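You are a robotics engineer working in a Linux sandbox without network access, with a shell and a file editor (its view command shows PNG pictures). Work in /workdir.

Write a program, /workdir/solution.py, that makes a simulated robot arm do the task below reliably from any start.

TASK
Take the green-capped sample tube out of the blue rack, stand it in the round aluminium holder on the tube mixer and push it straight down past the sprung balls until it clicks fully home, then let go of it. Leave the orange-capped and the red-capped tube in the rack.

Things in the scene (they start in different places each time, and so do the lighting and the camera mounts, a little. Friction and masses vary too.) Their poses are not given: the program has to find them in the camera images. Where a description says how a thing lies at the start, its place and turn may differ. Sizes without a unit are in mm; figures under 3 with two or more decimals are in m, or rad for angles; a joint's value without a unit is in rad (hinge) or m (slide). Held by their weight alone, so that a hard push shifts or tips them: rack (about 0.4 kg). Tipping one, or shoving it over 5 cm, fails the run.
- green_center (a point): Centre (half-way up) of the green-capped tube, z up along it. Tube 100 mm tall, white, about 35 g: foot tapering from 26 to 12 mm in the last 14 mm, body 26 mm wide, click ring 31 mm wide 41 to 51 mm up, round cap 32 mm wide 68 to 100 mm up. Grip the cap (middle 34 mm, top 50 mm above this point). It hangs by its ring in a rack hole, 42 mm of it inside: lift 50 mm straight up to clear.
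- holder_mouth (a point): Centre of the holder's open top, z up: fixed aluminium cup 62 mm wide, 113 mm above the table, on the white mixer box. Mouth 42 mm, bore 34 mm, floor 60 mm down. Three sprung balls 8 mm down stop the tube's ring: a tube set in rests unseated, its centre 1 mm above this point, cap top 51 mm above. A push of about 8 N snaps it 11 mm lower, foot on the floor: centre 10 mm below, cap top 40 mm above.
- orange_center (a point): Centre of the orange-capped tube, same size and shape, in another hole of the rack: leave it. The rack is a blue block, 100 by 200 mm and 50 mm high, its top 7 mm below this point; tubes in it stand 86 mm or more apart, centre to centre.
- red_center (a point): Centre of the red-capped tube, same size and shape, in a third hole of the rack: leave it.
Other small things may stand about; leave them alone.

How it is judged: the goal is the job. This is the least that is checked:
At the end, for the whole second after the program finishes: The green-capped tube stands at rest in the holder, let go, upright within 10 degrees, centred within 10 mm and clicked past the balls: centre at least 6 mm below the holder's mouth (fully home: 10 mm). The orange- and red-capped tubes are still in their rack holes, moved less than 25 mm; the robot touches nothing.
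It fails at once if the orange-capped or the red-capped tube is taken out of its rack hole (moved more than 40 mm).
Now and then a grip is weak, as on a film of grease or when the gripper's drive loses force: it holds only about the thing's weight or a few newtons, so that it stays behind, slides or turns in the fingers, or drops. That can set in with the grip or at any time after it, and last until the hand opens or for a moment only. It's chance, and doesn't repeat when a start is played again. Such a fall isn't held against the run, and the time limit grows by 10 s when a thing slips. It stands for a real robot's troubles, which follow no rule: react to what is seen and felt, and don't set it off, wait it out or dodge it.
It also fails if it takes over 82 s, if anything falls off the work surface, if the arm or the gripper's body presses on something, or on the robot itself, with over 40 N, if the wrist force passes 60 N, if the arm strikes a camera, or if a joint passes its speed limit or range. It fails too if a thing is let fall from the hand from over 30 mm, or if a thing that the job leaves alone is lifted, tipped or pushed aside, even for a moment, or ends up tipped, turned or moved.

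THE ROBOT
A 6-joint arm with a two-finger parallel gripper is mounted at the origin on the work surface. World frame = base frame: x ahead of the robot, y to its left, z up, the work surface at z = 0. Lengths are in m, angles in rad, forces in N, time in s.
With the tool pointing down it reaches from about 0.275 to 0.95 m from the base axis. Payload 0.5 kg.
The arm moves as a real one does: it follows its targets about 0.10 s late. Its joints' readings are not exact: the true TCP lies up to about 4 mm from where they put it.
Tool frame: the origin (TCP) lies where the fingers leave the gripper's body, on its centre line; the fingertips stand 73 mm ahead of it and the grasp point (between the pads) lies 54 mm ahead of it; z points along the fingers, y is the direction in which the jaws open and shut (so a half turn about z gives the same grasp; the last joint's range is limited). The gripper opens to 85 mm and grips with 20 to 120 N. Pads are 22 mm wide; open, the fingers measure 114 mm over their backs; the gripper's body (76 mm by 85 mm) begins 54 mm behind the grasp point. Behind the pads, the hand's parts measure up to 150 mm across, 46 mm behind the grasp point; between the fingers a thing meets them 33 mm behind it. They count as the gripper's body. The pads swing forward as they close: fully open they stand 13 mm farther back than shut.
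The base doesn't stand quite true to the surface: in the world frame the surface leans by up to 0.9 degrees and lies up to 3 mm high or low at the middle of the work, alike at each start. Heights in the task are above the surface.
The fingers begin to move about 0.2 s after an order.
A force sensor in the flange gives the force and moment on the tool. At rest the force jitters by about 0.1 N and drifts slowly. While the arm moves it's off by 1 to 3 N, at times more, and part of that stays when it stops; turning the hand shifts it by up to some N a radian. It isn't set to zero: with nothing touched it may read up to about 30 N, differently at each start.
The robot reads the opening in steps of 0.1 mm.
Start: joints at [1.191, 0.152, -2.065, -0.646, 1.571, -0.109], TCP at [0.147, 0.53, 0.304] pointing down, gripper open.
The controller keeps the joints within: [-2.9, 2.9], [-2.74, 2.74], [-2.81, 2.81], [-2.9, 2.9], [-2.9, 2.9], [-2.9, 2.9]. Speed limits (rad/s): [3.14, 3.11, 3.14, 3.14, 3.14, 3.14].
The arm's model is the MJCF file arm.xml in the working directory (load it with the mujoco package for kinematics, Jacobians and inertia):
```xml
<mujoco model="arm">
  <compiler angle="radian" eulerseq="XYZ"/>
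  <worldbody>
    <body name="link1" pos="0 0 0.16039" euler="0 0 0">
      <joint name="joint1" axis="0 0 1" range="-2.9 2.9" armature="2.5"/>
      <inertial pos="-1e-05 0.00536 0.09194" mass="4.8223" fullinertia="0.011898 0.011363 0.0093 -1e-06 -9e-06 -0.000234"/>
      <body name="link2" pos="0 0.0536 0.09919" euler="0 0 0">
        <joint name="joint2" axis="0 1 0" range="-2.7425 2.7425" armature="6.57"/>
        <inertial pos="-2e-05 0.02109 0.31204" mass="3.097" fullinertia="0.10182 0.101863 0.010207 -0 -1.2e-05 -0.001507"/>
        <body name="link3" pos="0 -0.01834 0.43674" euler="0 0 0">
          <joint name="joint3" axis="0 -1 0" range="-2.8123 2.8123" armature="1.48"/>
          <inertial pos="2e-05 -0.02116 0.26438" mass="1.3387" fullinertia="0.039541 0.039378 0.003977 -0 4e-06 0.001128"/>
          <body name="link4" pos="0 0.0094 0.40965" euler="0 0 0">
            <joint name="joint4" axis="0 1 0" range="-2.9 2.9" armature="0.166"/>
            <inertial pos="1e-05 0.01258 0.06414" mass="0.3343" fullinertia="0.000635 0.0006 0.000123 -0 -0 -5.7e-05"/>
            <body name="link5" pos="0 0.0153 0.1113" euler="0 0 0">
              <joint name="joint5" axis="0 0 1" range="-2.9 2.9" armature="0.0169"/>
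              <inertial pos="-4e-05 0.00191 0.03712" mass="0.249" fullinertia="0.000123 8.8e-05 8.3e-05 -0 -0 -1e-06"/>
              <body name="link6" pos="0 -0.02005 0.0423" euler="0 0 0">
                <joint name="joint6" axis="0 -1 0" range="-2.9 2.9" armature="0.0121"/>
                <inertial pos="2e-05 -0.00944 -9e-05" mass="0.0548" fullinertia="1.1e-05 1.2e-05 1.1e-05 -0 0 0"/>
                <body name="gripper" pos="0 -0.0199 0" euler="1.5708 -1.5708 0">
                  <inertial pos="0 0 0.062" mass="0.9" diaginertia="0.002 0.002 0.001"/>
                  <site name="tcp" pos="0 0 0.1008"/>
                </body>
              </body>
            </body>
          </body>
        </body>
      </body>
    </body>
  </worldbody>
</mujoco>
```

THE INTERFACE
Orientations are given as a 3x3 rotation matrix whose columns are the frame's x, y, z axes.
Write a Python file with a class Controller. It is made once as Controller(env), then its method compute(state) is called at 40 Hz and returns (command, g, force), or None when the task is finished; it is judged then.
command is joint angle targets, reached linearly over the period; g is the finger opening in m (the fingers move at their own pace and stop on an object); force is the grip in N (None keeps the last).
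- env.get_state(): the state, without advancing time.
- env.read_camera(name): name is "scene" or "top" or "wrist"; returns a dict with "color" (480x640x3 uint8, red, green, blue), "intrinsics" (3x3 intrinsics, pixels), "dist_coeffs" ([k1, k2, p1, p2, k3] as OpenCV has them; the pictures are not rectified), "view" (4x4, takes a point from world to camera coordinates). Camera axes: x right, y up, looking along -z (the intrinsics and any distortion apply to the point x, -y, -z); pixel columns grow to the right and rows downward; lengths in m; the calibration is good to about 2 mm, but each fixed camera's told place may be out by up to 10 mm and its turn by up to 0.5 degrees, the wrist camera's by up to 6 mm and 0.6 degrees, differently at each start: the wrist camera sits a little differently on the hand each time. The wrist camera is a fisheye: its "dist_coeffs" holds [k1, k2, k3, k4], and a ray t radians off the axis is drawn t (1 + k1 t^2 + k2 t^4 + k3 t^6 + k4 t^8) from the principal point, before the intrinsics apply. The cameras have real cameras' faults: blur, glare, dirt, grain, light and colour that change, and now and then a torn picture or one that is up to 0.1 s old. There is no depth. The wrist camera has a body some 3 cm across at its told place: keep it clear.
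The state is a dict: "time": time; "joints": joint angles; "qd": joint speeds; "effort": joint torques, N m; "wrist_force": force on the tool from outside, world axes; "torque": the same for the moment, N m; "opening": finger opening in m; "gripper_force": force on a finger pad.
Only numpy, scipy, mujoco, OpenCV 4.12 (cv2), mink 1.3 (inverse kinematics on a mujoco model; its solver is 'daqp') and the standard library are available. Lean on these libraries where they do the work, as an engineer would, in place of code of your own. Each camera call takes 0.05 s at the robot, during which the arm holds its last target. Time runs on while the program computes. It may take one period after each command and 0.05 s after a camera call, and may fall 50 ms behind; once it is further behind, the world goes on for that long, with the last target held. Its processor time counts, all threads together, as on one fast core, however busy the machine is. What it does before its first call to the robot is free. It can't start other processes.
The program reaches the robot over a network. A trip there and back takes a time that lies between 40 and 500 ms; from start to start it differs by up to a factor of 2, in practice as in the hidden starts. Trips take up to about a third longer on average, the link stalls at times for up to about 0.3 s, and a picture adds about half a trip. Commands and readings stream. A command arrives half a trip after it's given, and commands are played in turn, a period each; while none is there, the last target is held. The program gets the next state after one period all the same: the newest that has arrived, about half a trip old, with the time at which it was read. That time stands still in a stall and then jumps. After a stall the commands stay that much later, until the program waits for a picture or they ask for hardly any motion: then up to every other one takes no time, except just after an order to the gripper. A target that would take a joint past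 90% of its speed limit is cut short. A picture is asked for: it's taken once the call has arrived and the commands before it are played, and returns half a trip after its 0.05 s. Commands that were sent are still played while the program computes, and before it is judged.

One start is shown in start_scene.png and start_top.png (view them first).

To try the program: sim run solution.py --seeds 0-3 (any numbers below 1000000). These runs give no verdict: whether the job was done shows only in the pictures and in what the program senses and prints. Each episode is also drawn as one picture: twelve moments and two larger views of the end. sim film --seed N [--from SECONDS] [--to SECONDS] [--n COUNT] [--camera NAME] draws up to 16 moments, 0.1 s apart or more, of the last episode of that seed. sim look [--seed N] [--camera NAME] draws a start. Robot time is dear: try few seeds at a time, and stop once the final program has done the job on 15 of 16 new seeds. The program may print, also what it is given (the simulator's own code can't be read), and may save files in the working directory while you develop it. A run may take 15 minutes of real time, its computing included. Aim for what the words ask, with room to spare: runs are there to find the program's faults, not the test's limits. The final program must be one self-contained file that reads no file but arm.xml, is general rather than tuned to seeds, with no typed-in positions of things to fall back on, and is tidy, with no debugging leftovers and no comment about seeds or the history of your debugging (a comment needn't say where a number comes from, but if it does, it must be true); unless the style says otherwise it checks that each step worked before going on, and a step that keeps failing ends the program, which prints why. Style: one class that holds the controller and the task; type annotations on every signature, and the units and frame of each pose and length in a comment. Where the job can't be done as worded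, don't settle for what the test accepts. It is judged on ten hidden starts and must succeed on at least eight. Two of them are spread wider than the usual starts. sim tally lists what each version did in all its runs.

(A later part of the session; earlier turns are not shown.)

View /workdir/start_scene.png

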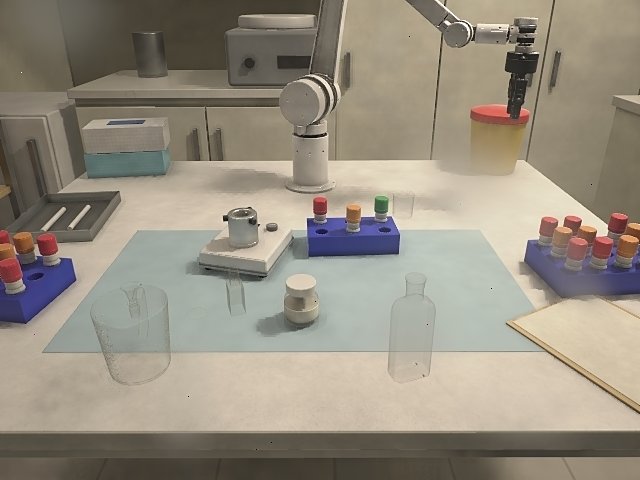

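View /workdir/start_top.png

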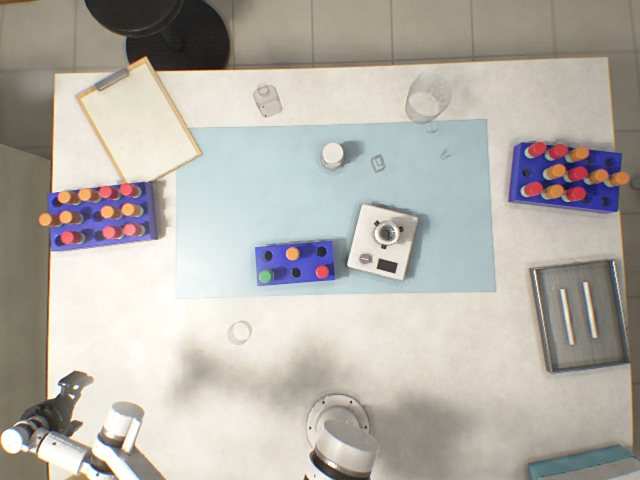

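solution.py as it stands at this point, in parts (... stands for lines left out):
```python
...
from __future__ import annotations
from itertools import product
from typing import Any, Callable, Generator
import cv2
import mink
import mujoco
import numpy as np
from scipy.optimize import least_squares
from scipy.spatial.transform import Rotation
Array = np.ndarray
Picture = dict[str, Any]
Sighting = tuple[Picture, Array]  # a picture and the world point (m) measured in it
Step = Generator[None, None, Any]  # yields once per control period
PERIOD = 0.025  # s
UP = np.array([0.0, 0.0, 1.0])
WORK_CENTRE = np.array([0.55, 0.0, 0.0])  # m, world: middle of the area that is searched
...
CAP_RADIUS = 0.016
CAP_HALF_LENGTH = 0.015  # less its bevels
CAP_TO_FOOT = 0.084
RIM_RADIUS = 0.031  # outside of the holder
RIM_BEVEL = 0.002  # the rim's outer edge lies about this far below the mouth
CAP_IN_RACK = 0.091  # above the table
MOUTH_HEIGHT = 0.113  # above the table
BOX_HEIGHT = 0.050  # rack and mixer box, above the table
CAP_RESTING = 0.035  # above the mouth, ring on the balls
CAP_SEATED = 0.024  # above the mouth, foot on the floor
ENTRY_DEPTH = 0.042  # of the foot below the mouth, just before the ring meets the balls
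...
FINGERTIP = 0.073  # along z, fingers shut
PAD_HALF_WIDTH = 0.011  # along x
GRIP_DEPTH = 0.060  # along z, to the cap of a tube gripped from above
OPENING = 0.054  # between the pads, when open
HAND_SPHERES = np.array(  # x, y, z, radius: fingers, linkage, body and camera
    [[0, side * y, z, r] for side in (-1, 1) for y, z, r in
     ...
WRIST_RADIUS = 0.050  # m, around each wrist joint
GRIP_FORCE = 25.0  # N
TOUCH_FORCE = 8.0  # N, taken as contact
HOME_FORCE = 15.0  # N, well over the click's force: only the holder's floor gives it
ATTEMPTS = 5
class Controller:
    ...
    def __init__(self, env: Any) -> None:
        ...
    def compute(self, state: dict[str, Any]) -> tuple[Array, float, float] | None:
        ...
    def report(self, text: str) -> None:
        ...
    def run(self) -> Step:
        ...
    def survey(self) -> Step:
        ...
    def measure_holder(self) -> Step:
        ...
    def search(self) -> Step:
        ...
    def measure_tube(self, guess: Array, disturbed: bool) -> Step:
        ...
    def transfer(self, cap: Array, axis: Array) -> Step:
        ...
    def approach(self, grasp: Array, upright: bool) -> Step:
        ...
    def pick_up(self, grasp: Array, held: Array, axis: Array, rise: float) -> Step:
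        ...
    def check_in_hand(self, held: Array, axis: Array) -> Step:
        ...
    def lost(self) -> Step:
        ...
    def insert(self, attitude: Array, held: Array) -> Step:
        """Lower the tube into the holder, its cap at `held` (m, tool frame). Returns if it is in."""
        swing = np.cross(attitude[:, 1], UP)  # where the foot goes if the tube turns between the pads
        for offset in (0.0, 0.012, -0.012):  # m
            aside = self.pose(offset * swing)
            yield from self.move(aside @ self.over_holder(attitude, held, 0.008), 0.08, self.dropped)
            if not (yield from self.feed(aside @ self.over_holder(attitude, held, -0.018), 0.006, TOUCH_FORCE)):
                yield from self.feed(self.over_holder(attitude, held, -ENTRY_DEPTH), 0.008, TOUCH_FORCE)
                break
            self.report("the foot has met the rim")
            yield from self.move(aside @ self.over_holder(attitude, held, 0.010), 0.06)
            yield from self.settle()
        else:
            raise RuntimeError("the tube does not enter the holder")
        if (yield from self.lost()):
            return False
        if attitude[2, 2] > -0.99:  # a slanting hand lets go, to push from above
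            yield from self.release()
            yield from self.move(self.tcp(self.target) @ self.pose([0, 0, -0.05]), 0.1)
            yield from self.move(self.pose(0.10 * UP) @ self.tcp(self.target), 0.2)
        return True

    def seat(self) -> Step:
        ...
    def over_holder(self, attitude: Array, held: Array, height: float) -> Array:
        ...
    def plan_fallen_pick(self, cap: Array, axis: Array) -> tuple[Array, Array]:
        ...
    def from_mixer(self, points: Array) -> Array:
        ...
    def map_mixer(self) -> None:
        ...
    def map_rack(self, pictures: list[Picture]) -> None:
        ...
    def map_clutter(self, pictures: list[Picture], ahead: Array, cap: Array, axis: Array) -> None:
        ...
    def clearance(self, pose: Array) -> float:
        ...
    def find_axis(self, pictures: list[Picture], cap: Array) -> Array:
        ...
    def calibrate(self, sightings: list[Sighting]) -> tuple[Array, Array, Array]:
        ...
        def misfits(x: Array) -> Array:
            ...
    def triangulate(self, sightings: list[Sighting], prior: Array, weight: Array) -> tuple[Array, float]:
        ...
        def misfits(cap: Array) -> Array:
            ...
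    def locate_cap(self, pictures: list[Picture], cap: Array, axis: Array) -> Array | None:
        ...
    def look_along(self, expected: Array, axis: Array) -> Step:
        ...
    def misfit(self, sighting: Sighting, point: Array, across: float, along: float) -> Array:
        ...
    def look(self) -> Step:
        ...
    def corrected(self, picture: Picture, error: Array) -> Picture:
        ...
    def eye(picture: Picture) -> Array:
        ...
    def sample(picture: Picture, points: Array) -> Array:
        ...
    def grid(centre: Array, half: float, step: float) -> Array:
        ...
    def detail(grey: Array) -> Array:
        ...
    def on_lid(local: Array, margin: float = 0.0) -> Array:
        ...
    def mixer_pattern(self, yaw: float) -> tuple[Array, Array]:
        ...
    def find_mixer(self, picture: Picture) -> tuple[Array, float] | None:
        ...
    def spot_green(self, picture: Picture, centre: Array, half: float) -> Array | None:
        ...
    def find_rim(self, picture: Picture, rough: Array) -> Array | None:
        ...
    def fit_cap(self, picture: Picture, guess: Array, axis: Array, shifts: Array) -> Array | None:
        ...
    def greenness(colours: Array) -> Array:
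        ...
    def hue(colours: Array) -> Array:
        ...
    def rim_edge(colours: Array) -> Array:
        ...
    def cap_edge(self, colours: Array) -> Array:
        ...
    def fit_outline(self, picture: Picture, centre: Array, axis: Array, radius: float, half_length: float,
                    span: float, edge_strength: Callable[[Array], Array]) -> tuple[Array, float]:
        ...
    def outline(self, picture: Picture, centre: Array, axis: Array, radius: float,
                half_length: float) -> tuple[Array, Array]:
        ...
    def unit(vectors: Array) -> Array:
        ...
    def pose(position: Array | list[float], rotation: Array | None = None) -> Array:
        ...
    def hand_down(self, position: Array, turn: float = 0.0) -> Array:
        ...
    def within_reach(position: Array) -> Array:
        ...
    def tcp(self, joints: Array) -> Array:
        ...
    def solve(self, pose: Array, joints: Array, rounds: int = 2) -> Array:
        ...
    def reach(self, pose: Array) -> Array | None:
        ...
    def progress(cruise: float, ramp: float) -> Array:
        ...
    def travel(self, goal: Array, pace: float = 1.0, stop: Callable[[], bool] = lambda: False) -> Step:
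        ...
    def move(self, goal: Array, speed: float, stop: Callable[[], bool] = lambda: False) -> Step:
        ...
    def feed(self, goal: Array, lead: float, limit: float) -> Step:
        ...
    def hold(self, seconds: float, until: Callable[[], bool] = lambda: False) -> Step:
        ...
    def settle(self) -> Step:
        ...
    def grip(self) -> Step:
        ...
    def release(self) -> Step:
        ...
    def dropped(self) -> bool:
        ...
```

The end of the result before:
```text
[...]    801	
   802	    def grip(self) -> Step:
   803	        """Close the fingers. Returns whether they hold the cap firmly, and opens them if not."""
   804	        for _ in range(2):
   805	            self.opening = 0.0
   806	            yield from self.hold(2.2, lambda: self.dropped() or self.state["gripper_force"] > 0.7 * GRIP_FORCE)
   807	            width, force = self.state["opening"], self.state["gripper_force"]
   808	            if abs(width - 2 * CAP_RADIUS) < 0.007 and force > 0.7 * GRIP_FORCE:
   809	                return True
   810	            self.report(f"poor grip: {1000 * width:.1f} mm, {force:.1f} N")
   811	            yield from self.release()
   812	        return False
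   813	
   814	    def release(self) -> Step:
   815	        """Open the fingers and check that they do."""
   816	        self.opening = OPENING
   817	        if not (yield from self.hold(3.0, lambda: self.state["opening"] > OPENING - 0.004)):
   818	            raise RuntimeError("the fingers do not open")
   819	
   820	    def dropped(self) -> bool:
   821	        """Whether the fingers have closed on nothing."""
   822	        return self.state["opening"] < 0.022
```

```bash
cd /workdir && python - <<'E'
s=open('solution.py').read()
a='''        swing = np.cross(attitude[:, 1], UP)  # where the foot goes if the tube turns between the pads
        for offset in (0.0, 0.012, -0.012):  # m
            aside = self.pose(offset * swing)
'''
b='''        # A tube that was lifted lying down may have sagged between the pads, its foot away from the hand.
        back = np.cross(attitude[:, 1], UP)
        back *= np.copysign(1, -back @ attitude[:, 2])
        for offset in (0.0, 0.014, 0.028, -0.012):  # m
            aside = self.pose(offset * back)
'''
assert s.count(a)==1
open('solution.py','w').write(s.replace(a,b))
E
python -m py_compile solution.py && sim run solution.py --seeds 100-103
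```

```text
seed 100: ran (32.98 s, 0.28 s of it while the program computed)
  peaks (forces smoothed over 0.04 s; joint_speed as a share of its limit): {'wrist_N': 21.42, 'joint_speed': 0.61}
  printed:
    [ 8.4 s] holder at [ 580.4 -171.6  113.1] mm
    [12.3 s] cap at [607.7 158.4  91.9] mm, axis [0. 0. 1.]
    [30.0 s] pushed: floor felt, cap -0.8 mm from home
    [31.4 s] done: the tube is home and let go
seed 101: ran (29.16 s, 0.29 s of it while the program computed)
  peaks (forces smoothed over 0.04 s; joint_speed as a share of its limit): {'wrist_N': 19.26, 'joint_speed': 0.6}
  printed:
    [ 7.3 s] holder at [557.7 166.  115.4] mm
    [10.8 s] cap at [650.5 -55.4  94.1] mm, axis [0. 0. 1.]
    [26.3 s] pushed: floor felt, cap +2.4 mm from home
    [27.7 s] done: the tube is home and let go
seed 102: ran (36.1 s, 0.35 s of it while the program computed)
  peaks (forces smoothed over 0.04 s; joint_speed as a share of its limit): {'wrist_N': 21.95, 'joint_speed': 0.61}
  printed:
    [ 8.3 s] holder at [ 551.5 -185.4  108.4] mm
    [15.6 s] cap at [518.2 183.4  87.4] mm, axis [0. 0. 1.]
    [33.2 s] pushed: floor felt, cap +1.8 mm from home
    [34.6 s] done: the tube is home and let go
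seed 103: ran (30.23 s, 0.3 s of it while the program computed)
  peaks (forces smoothed over 0.04 s; joint_speed as a share of its limit): {'wrist_N': 20.63, 'joint_speed': 0.6}
  printed:
    [ 7.2 s] holder at [500.7 152.7 113.5] mm
    [11.2 s] cap at [ 421.7 -273.4   89.8] mm, axis [0. 0. 1.]
    [27.4 s] pushed: floor felt, cap +0.8 mm from home
    [28.8 s] done: the tube is home and let go
seed 100 drawn, picture: /workdir/pics/film_30_100.png
seed 101 drawn, picture: /workdir/pics/film_30_101.png
seed 102 drawn, picture: /workdir/pics/film_30_102.png
seed 103 drawn, picture: /workdir/pics/film_30_103.png
4 run
```

View /workdir/pics/film_30_101.png

View /workdir/pics/film_30_102.png

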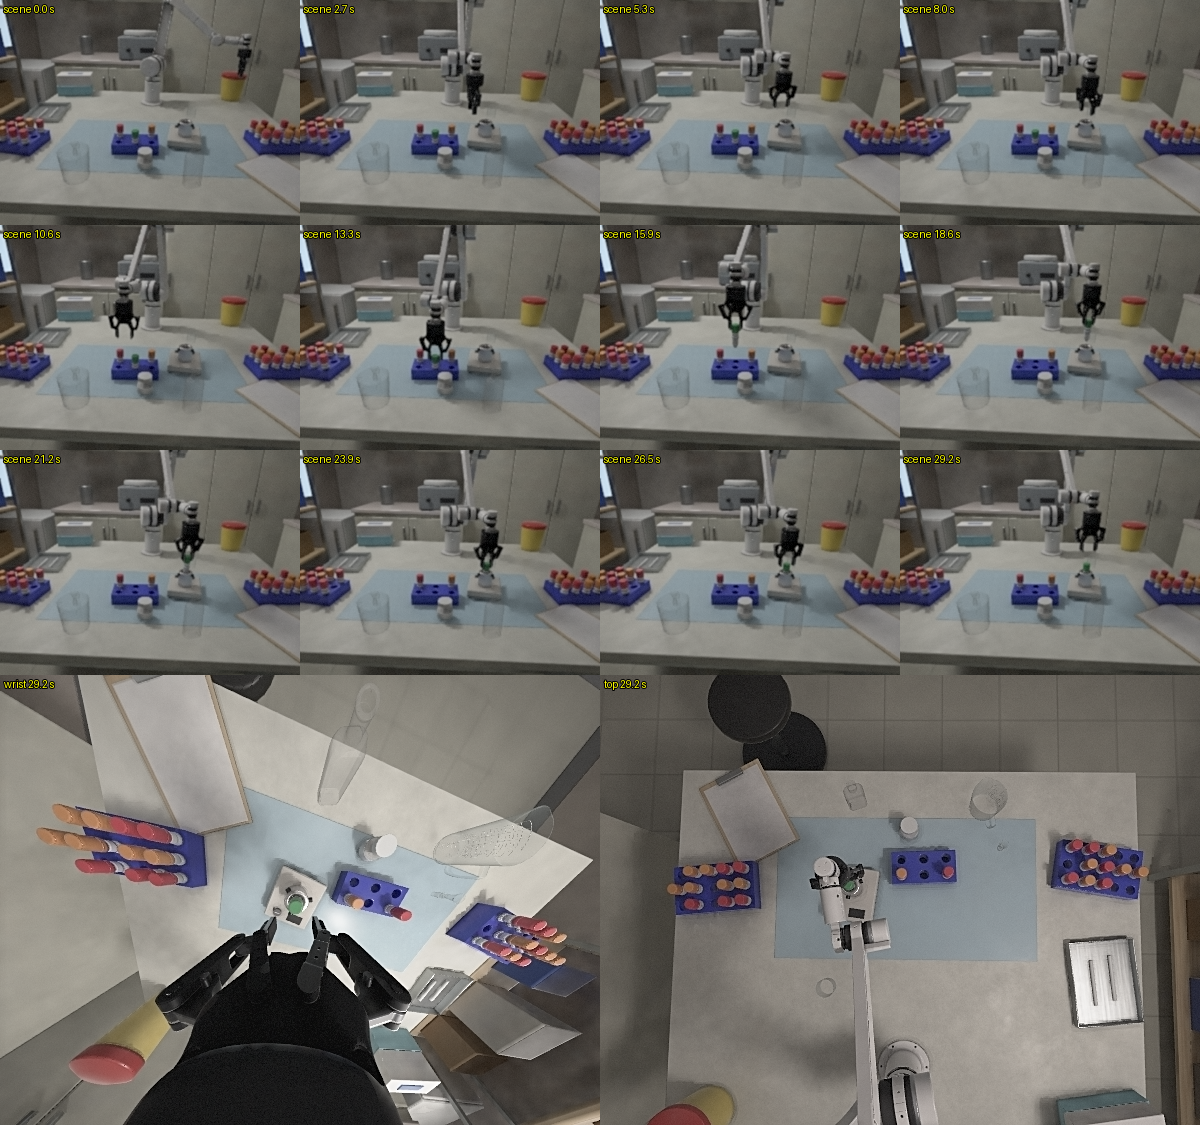

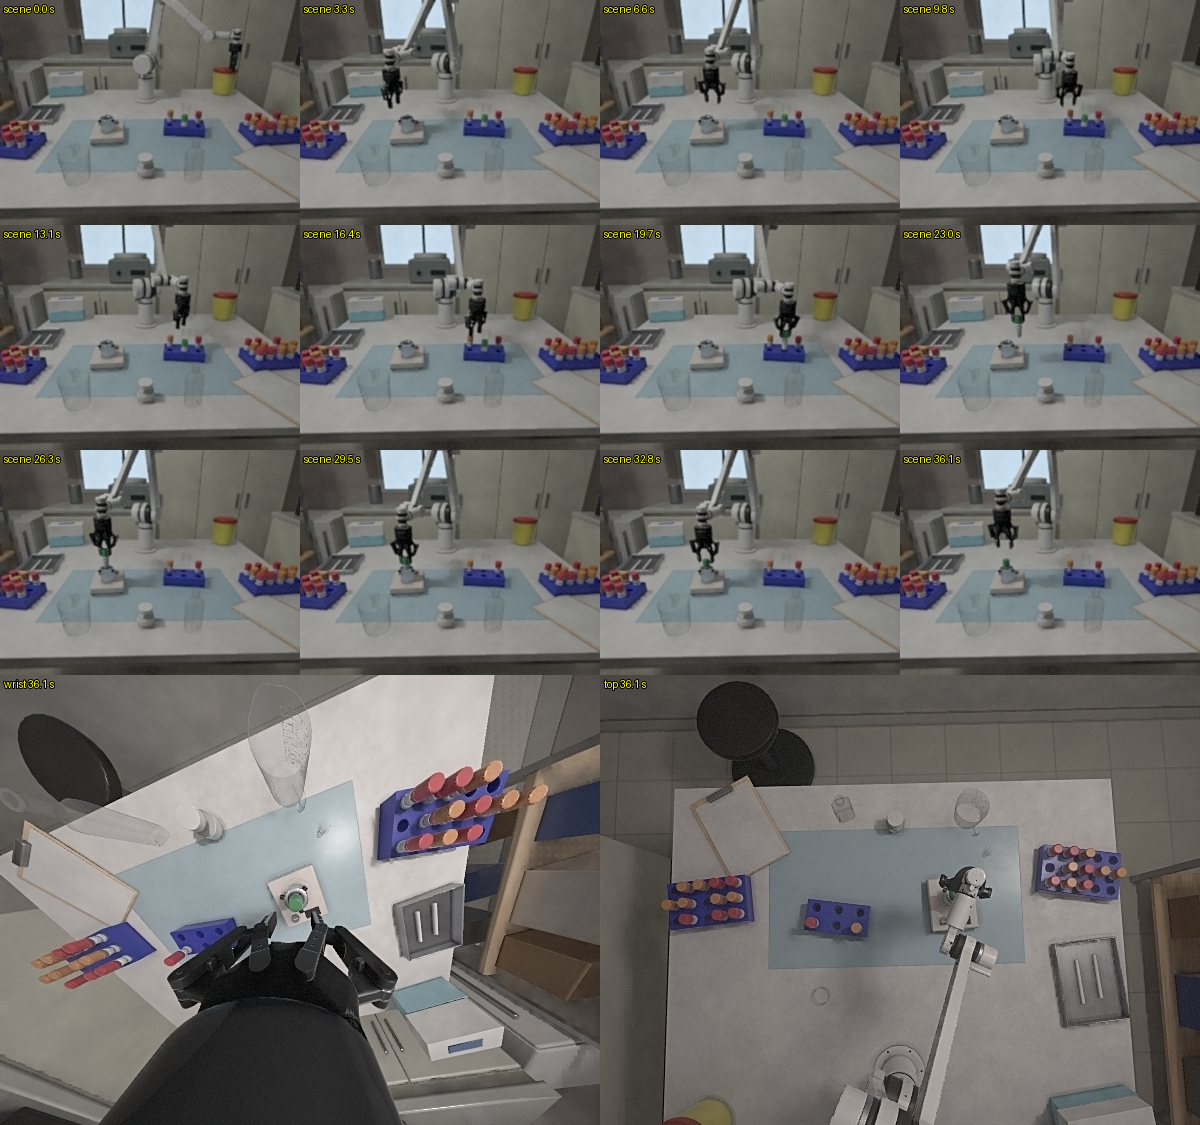

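```bash
cd /workdir && sim run solution.py --seeds 104-107
```

```text
seed 104: ran (25.22 s, 0.19 s of it while the program computed)
  peaks (forces smoothed over 0.04 s; joint_speed as a share of its limit): {'wrist_N': 2.08, 'joint_speed': 0.6}
  printed:
    [ 8.6 s] holder at [ 520.5 -156.1  113.8] mm
    [23.8 s] giving up: the views of the tube do not agree
seed 105: ran (38.68 s, 0.28 s of it while the program computed)
  peaks (forces smoothed over 0.04 s; joint_speed as a share of its limit): {'wrist_N': 20.9, 'joint_speed': 0.6}
  printed:
    [ 8.5 s] holder at [ 522.6 -211.   112.3] mm
    [12.5 s] cap at [477.6 334.   92.3] mm, axis [0. 0. 1.]
    [32.1 s] pushed: floor not felt, cap +1.3 mm from home
    [35.7 s] pushed: floor felt, cap +1.1 mm from home
    [37.1 s] done: the tube is home and let go
seed 106: ran (35.15 s, 0.27 s of it while the program computed)
  peaks (forces smoothed over 0.04 s; joint_speed as a share of its limit): {'wrist_N': 20.53, 'joint_speed': 0.6}
  printed:
    [ 8.2 s] holder at [561.4 134.3 115.4] mm
    [12.4 s] cap at [ 489.1 -188.3   92.3] mm, axis [0. 0. 1.]
    [32.0 s] pushed: floor felt, cap +0.7 mm from home
    [33.5 s] done: the tube is home and let go
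seed 107: ran (33.19 s, 0.31 s of it while the program computed)
  peaks (forces smoothed over 0.04 s; joint_speed as a share of its limit): {'wrist_N': 21.69, 'joint_speed': 0.6}
  printed:
    [ 8.5 s] holder at [ 532.2 -223.7  110.5] mm
    [12.4 s] cap at [460.  267.6  90.8] mm, axis [0. 0. 1.]
    [30.3 s] pushed: floor felt, cap +1.3 mm from home
    [31.6 s] done: the tube is home and let go
seed 104 drawn, picture: /workdir/pics/film_34_104.png
seed 105 drawn, picture: /workdir/pics/film_34_105.png
seed 106 drawn, picture: /workdir/pics/film_34_106.png
seed 107 drawn, picture: /workdir/pics/film_34_107.png
4 run
```

View /workdir/pics/film_34_104.png

```bash
cd /workdir && cat wrap.txt; ls -t d | head -50; cat wv.py; cat vis5.py
```

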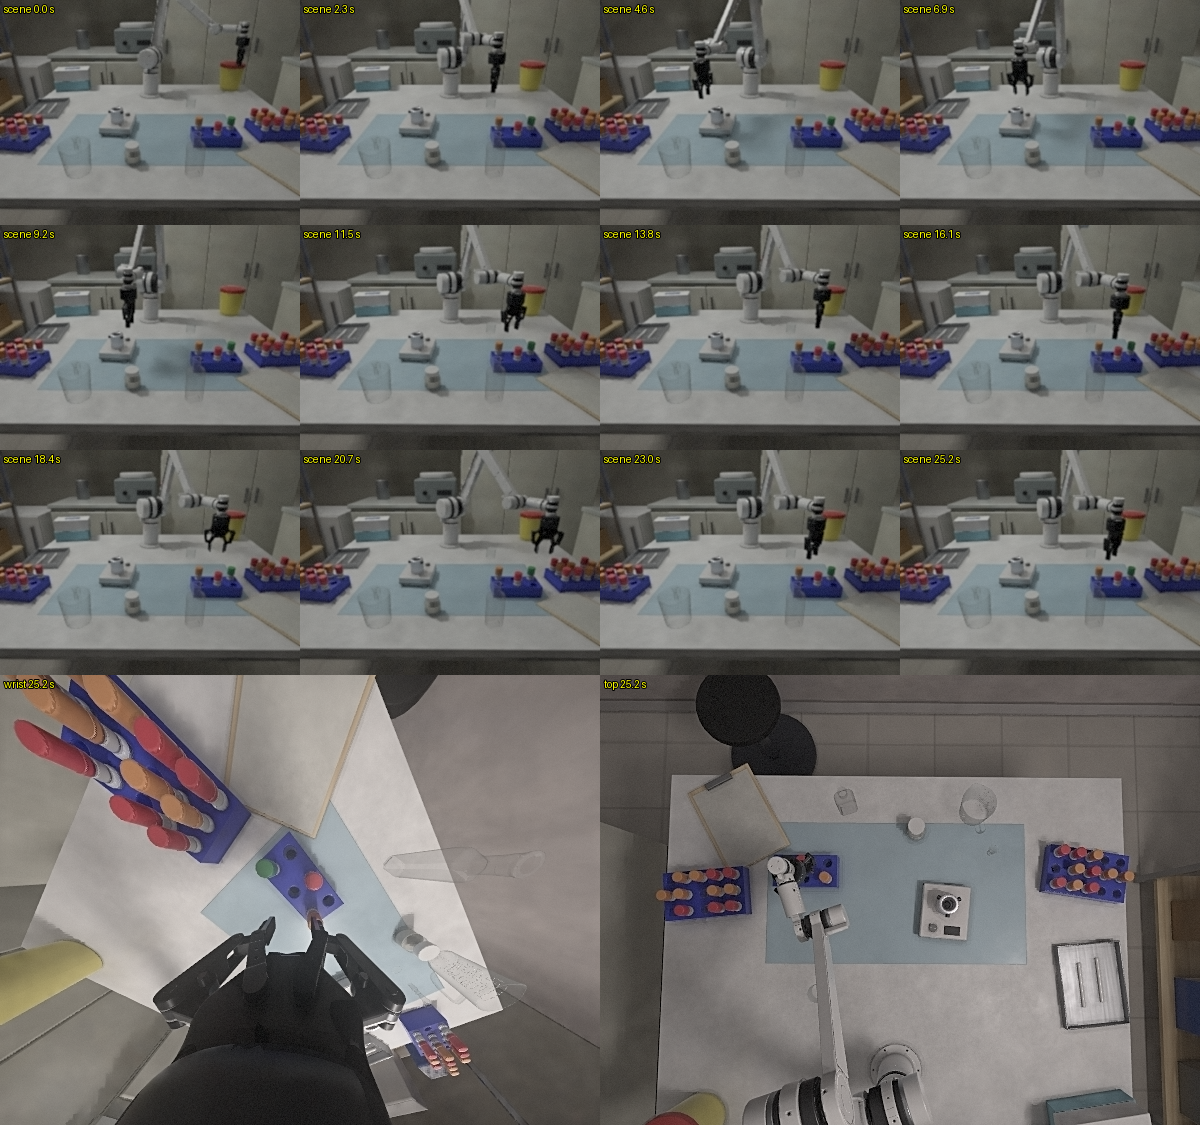

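```text

import pickle as _pk, time as _t
np.set_printoptions(precision=4,suppress=True,linewidth=200)
_Base=Controller
class _Env:
    def __init__(s,env): s.e=env; s.pics=[]
    def get_state(s): return s.e.get_state()
    def read_camera(s,n):
        p=s.e.read_camera(n); s.pics.append({**p,'name':n,'state':s.e.get_state()}); return p
class Controller(_Base):
    def __init__(s,env):
        s._env=_Env(env); s._log=[]; super().__init__(s._env)
    def compute(s,st):
        r=super().compute(st); s._log.append((st,s.target.copy(),s.opening))
        if r is None or (len(s._log)%200==0):
            if not hasattr(s,'_f'): s._f=f'd/r_{_t.time_ns()%10**6}_{int(s.mouth[0]*1e4)}.pkl'
        if r is None:
            _pk.dump((s._env.pics,s._log,{k:v for k,v in vars(s).items() if isinstance(v,(np.ndarray,float))}),open(s._f,'wb')); print(s._f)
        return r
r_512636_5440.pkl
r_124211_5530.pkl
r_761247_5440.pkl
r_697887_4960.pkl
r_77808_5260.pkl
r_58266_5860.pkl
r_120147_4960.pkl
r_237844_5530.pkl
r_978701_5440.pkl
r_87566_5710.pkl
r_428532_5380.pkl
r_534768_5020.pkl
r_346438_5940.pkl
r_1799220967.pkl
r_1799220965.pkl
r_1799220963.pkl
r_1799220412.pkl
r_1799220253.pkl
p1_1799219822.pkl
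p1_1799219705.pkl
p1_1799219602.pkl
top_33.png
top_32.png
top_31.png
top_30.png
top_29.png
top_28.png
top_27.png
top_26.png
top_25.png
top_24.png
top_23.png
top_22.png
top_21.png
top_20.png
top_19.png
top_18.png
top_17.png
top_16.png
top_15.png
top_14.png
top_13.png
top_12.png
top_11.png
top_10.png
p0_1799219178.pkl
p0_1799219176.pkl
import sys
from dv import *
rows=[]
for f in sys.argv[2:]:
    p,l,v=pickle.load(open(f,'rb')); ims=[]
    for c in [c for c in p if c['name']=='wrist'][int(sys.argv[1]):]:
        im=cv2.resize(c['color'][195:335,250:390,::-1],(440,440),interpolation=2); cv2.putText(im,f"{c['state']['time']:.1f}",(5,20),0,0.7,(0,0,255),2); ims.append(im)
    ims+=[ims[0]*0]*(-len(ims)%4); rows+=[np.hstack(ims[i:i+4]) for i in range(0,len(ims),4)]
cv2.imwrite('m.png',np.vstack(rows))
from off import *
import sys
c=make(); rows=[]
for f,t in [a.split(':') for a in sys.argv[1:]]:
    p,l,v=pickle.load(open(f,'rb')); W=[c.corrected(q,v['camera_error']) for q in p if q['name']=='wrist' and q['state']['time']<float(t)+0.1][-2:]
    ctr=(c.eye(W[0])+c.eye(W[1]))/2; ctr[2]=v['table']+0.016
    ims=[np.uint8(c.sample(P,c.grid(ctr,0.2,0.0008))[...,::-1]).copy() for P in W]
    m=ims[0]//2
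    for P,col in ((v['fixtures'],(255,128,0)),(v['clutter'],(0,0,255))):
        for q in P: cv2.circle(m,tuple((((q-ctr)[:2]+0.2)/0.0008).astype(int)[::-1].tolist()),2,col,-1)
    rows.append(np.hstack(ims+[m]))
cv2.imwrite('m.png',np.vstack(rows))
```

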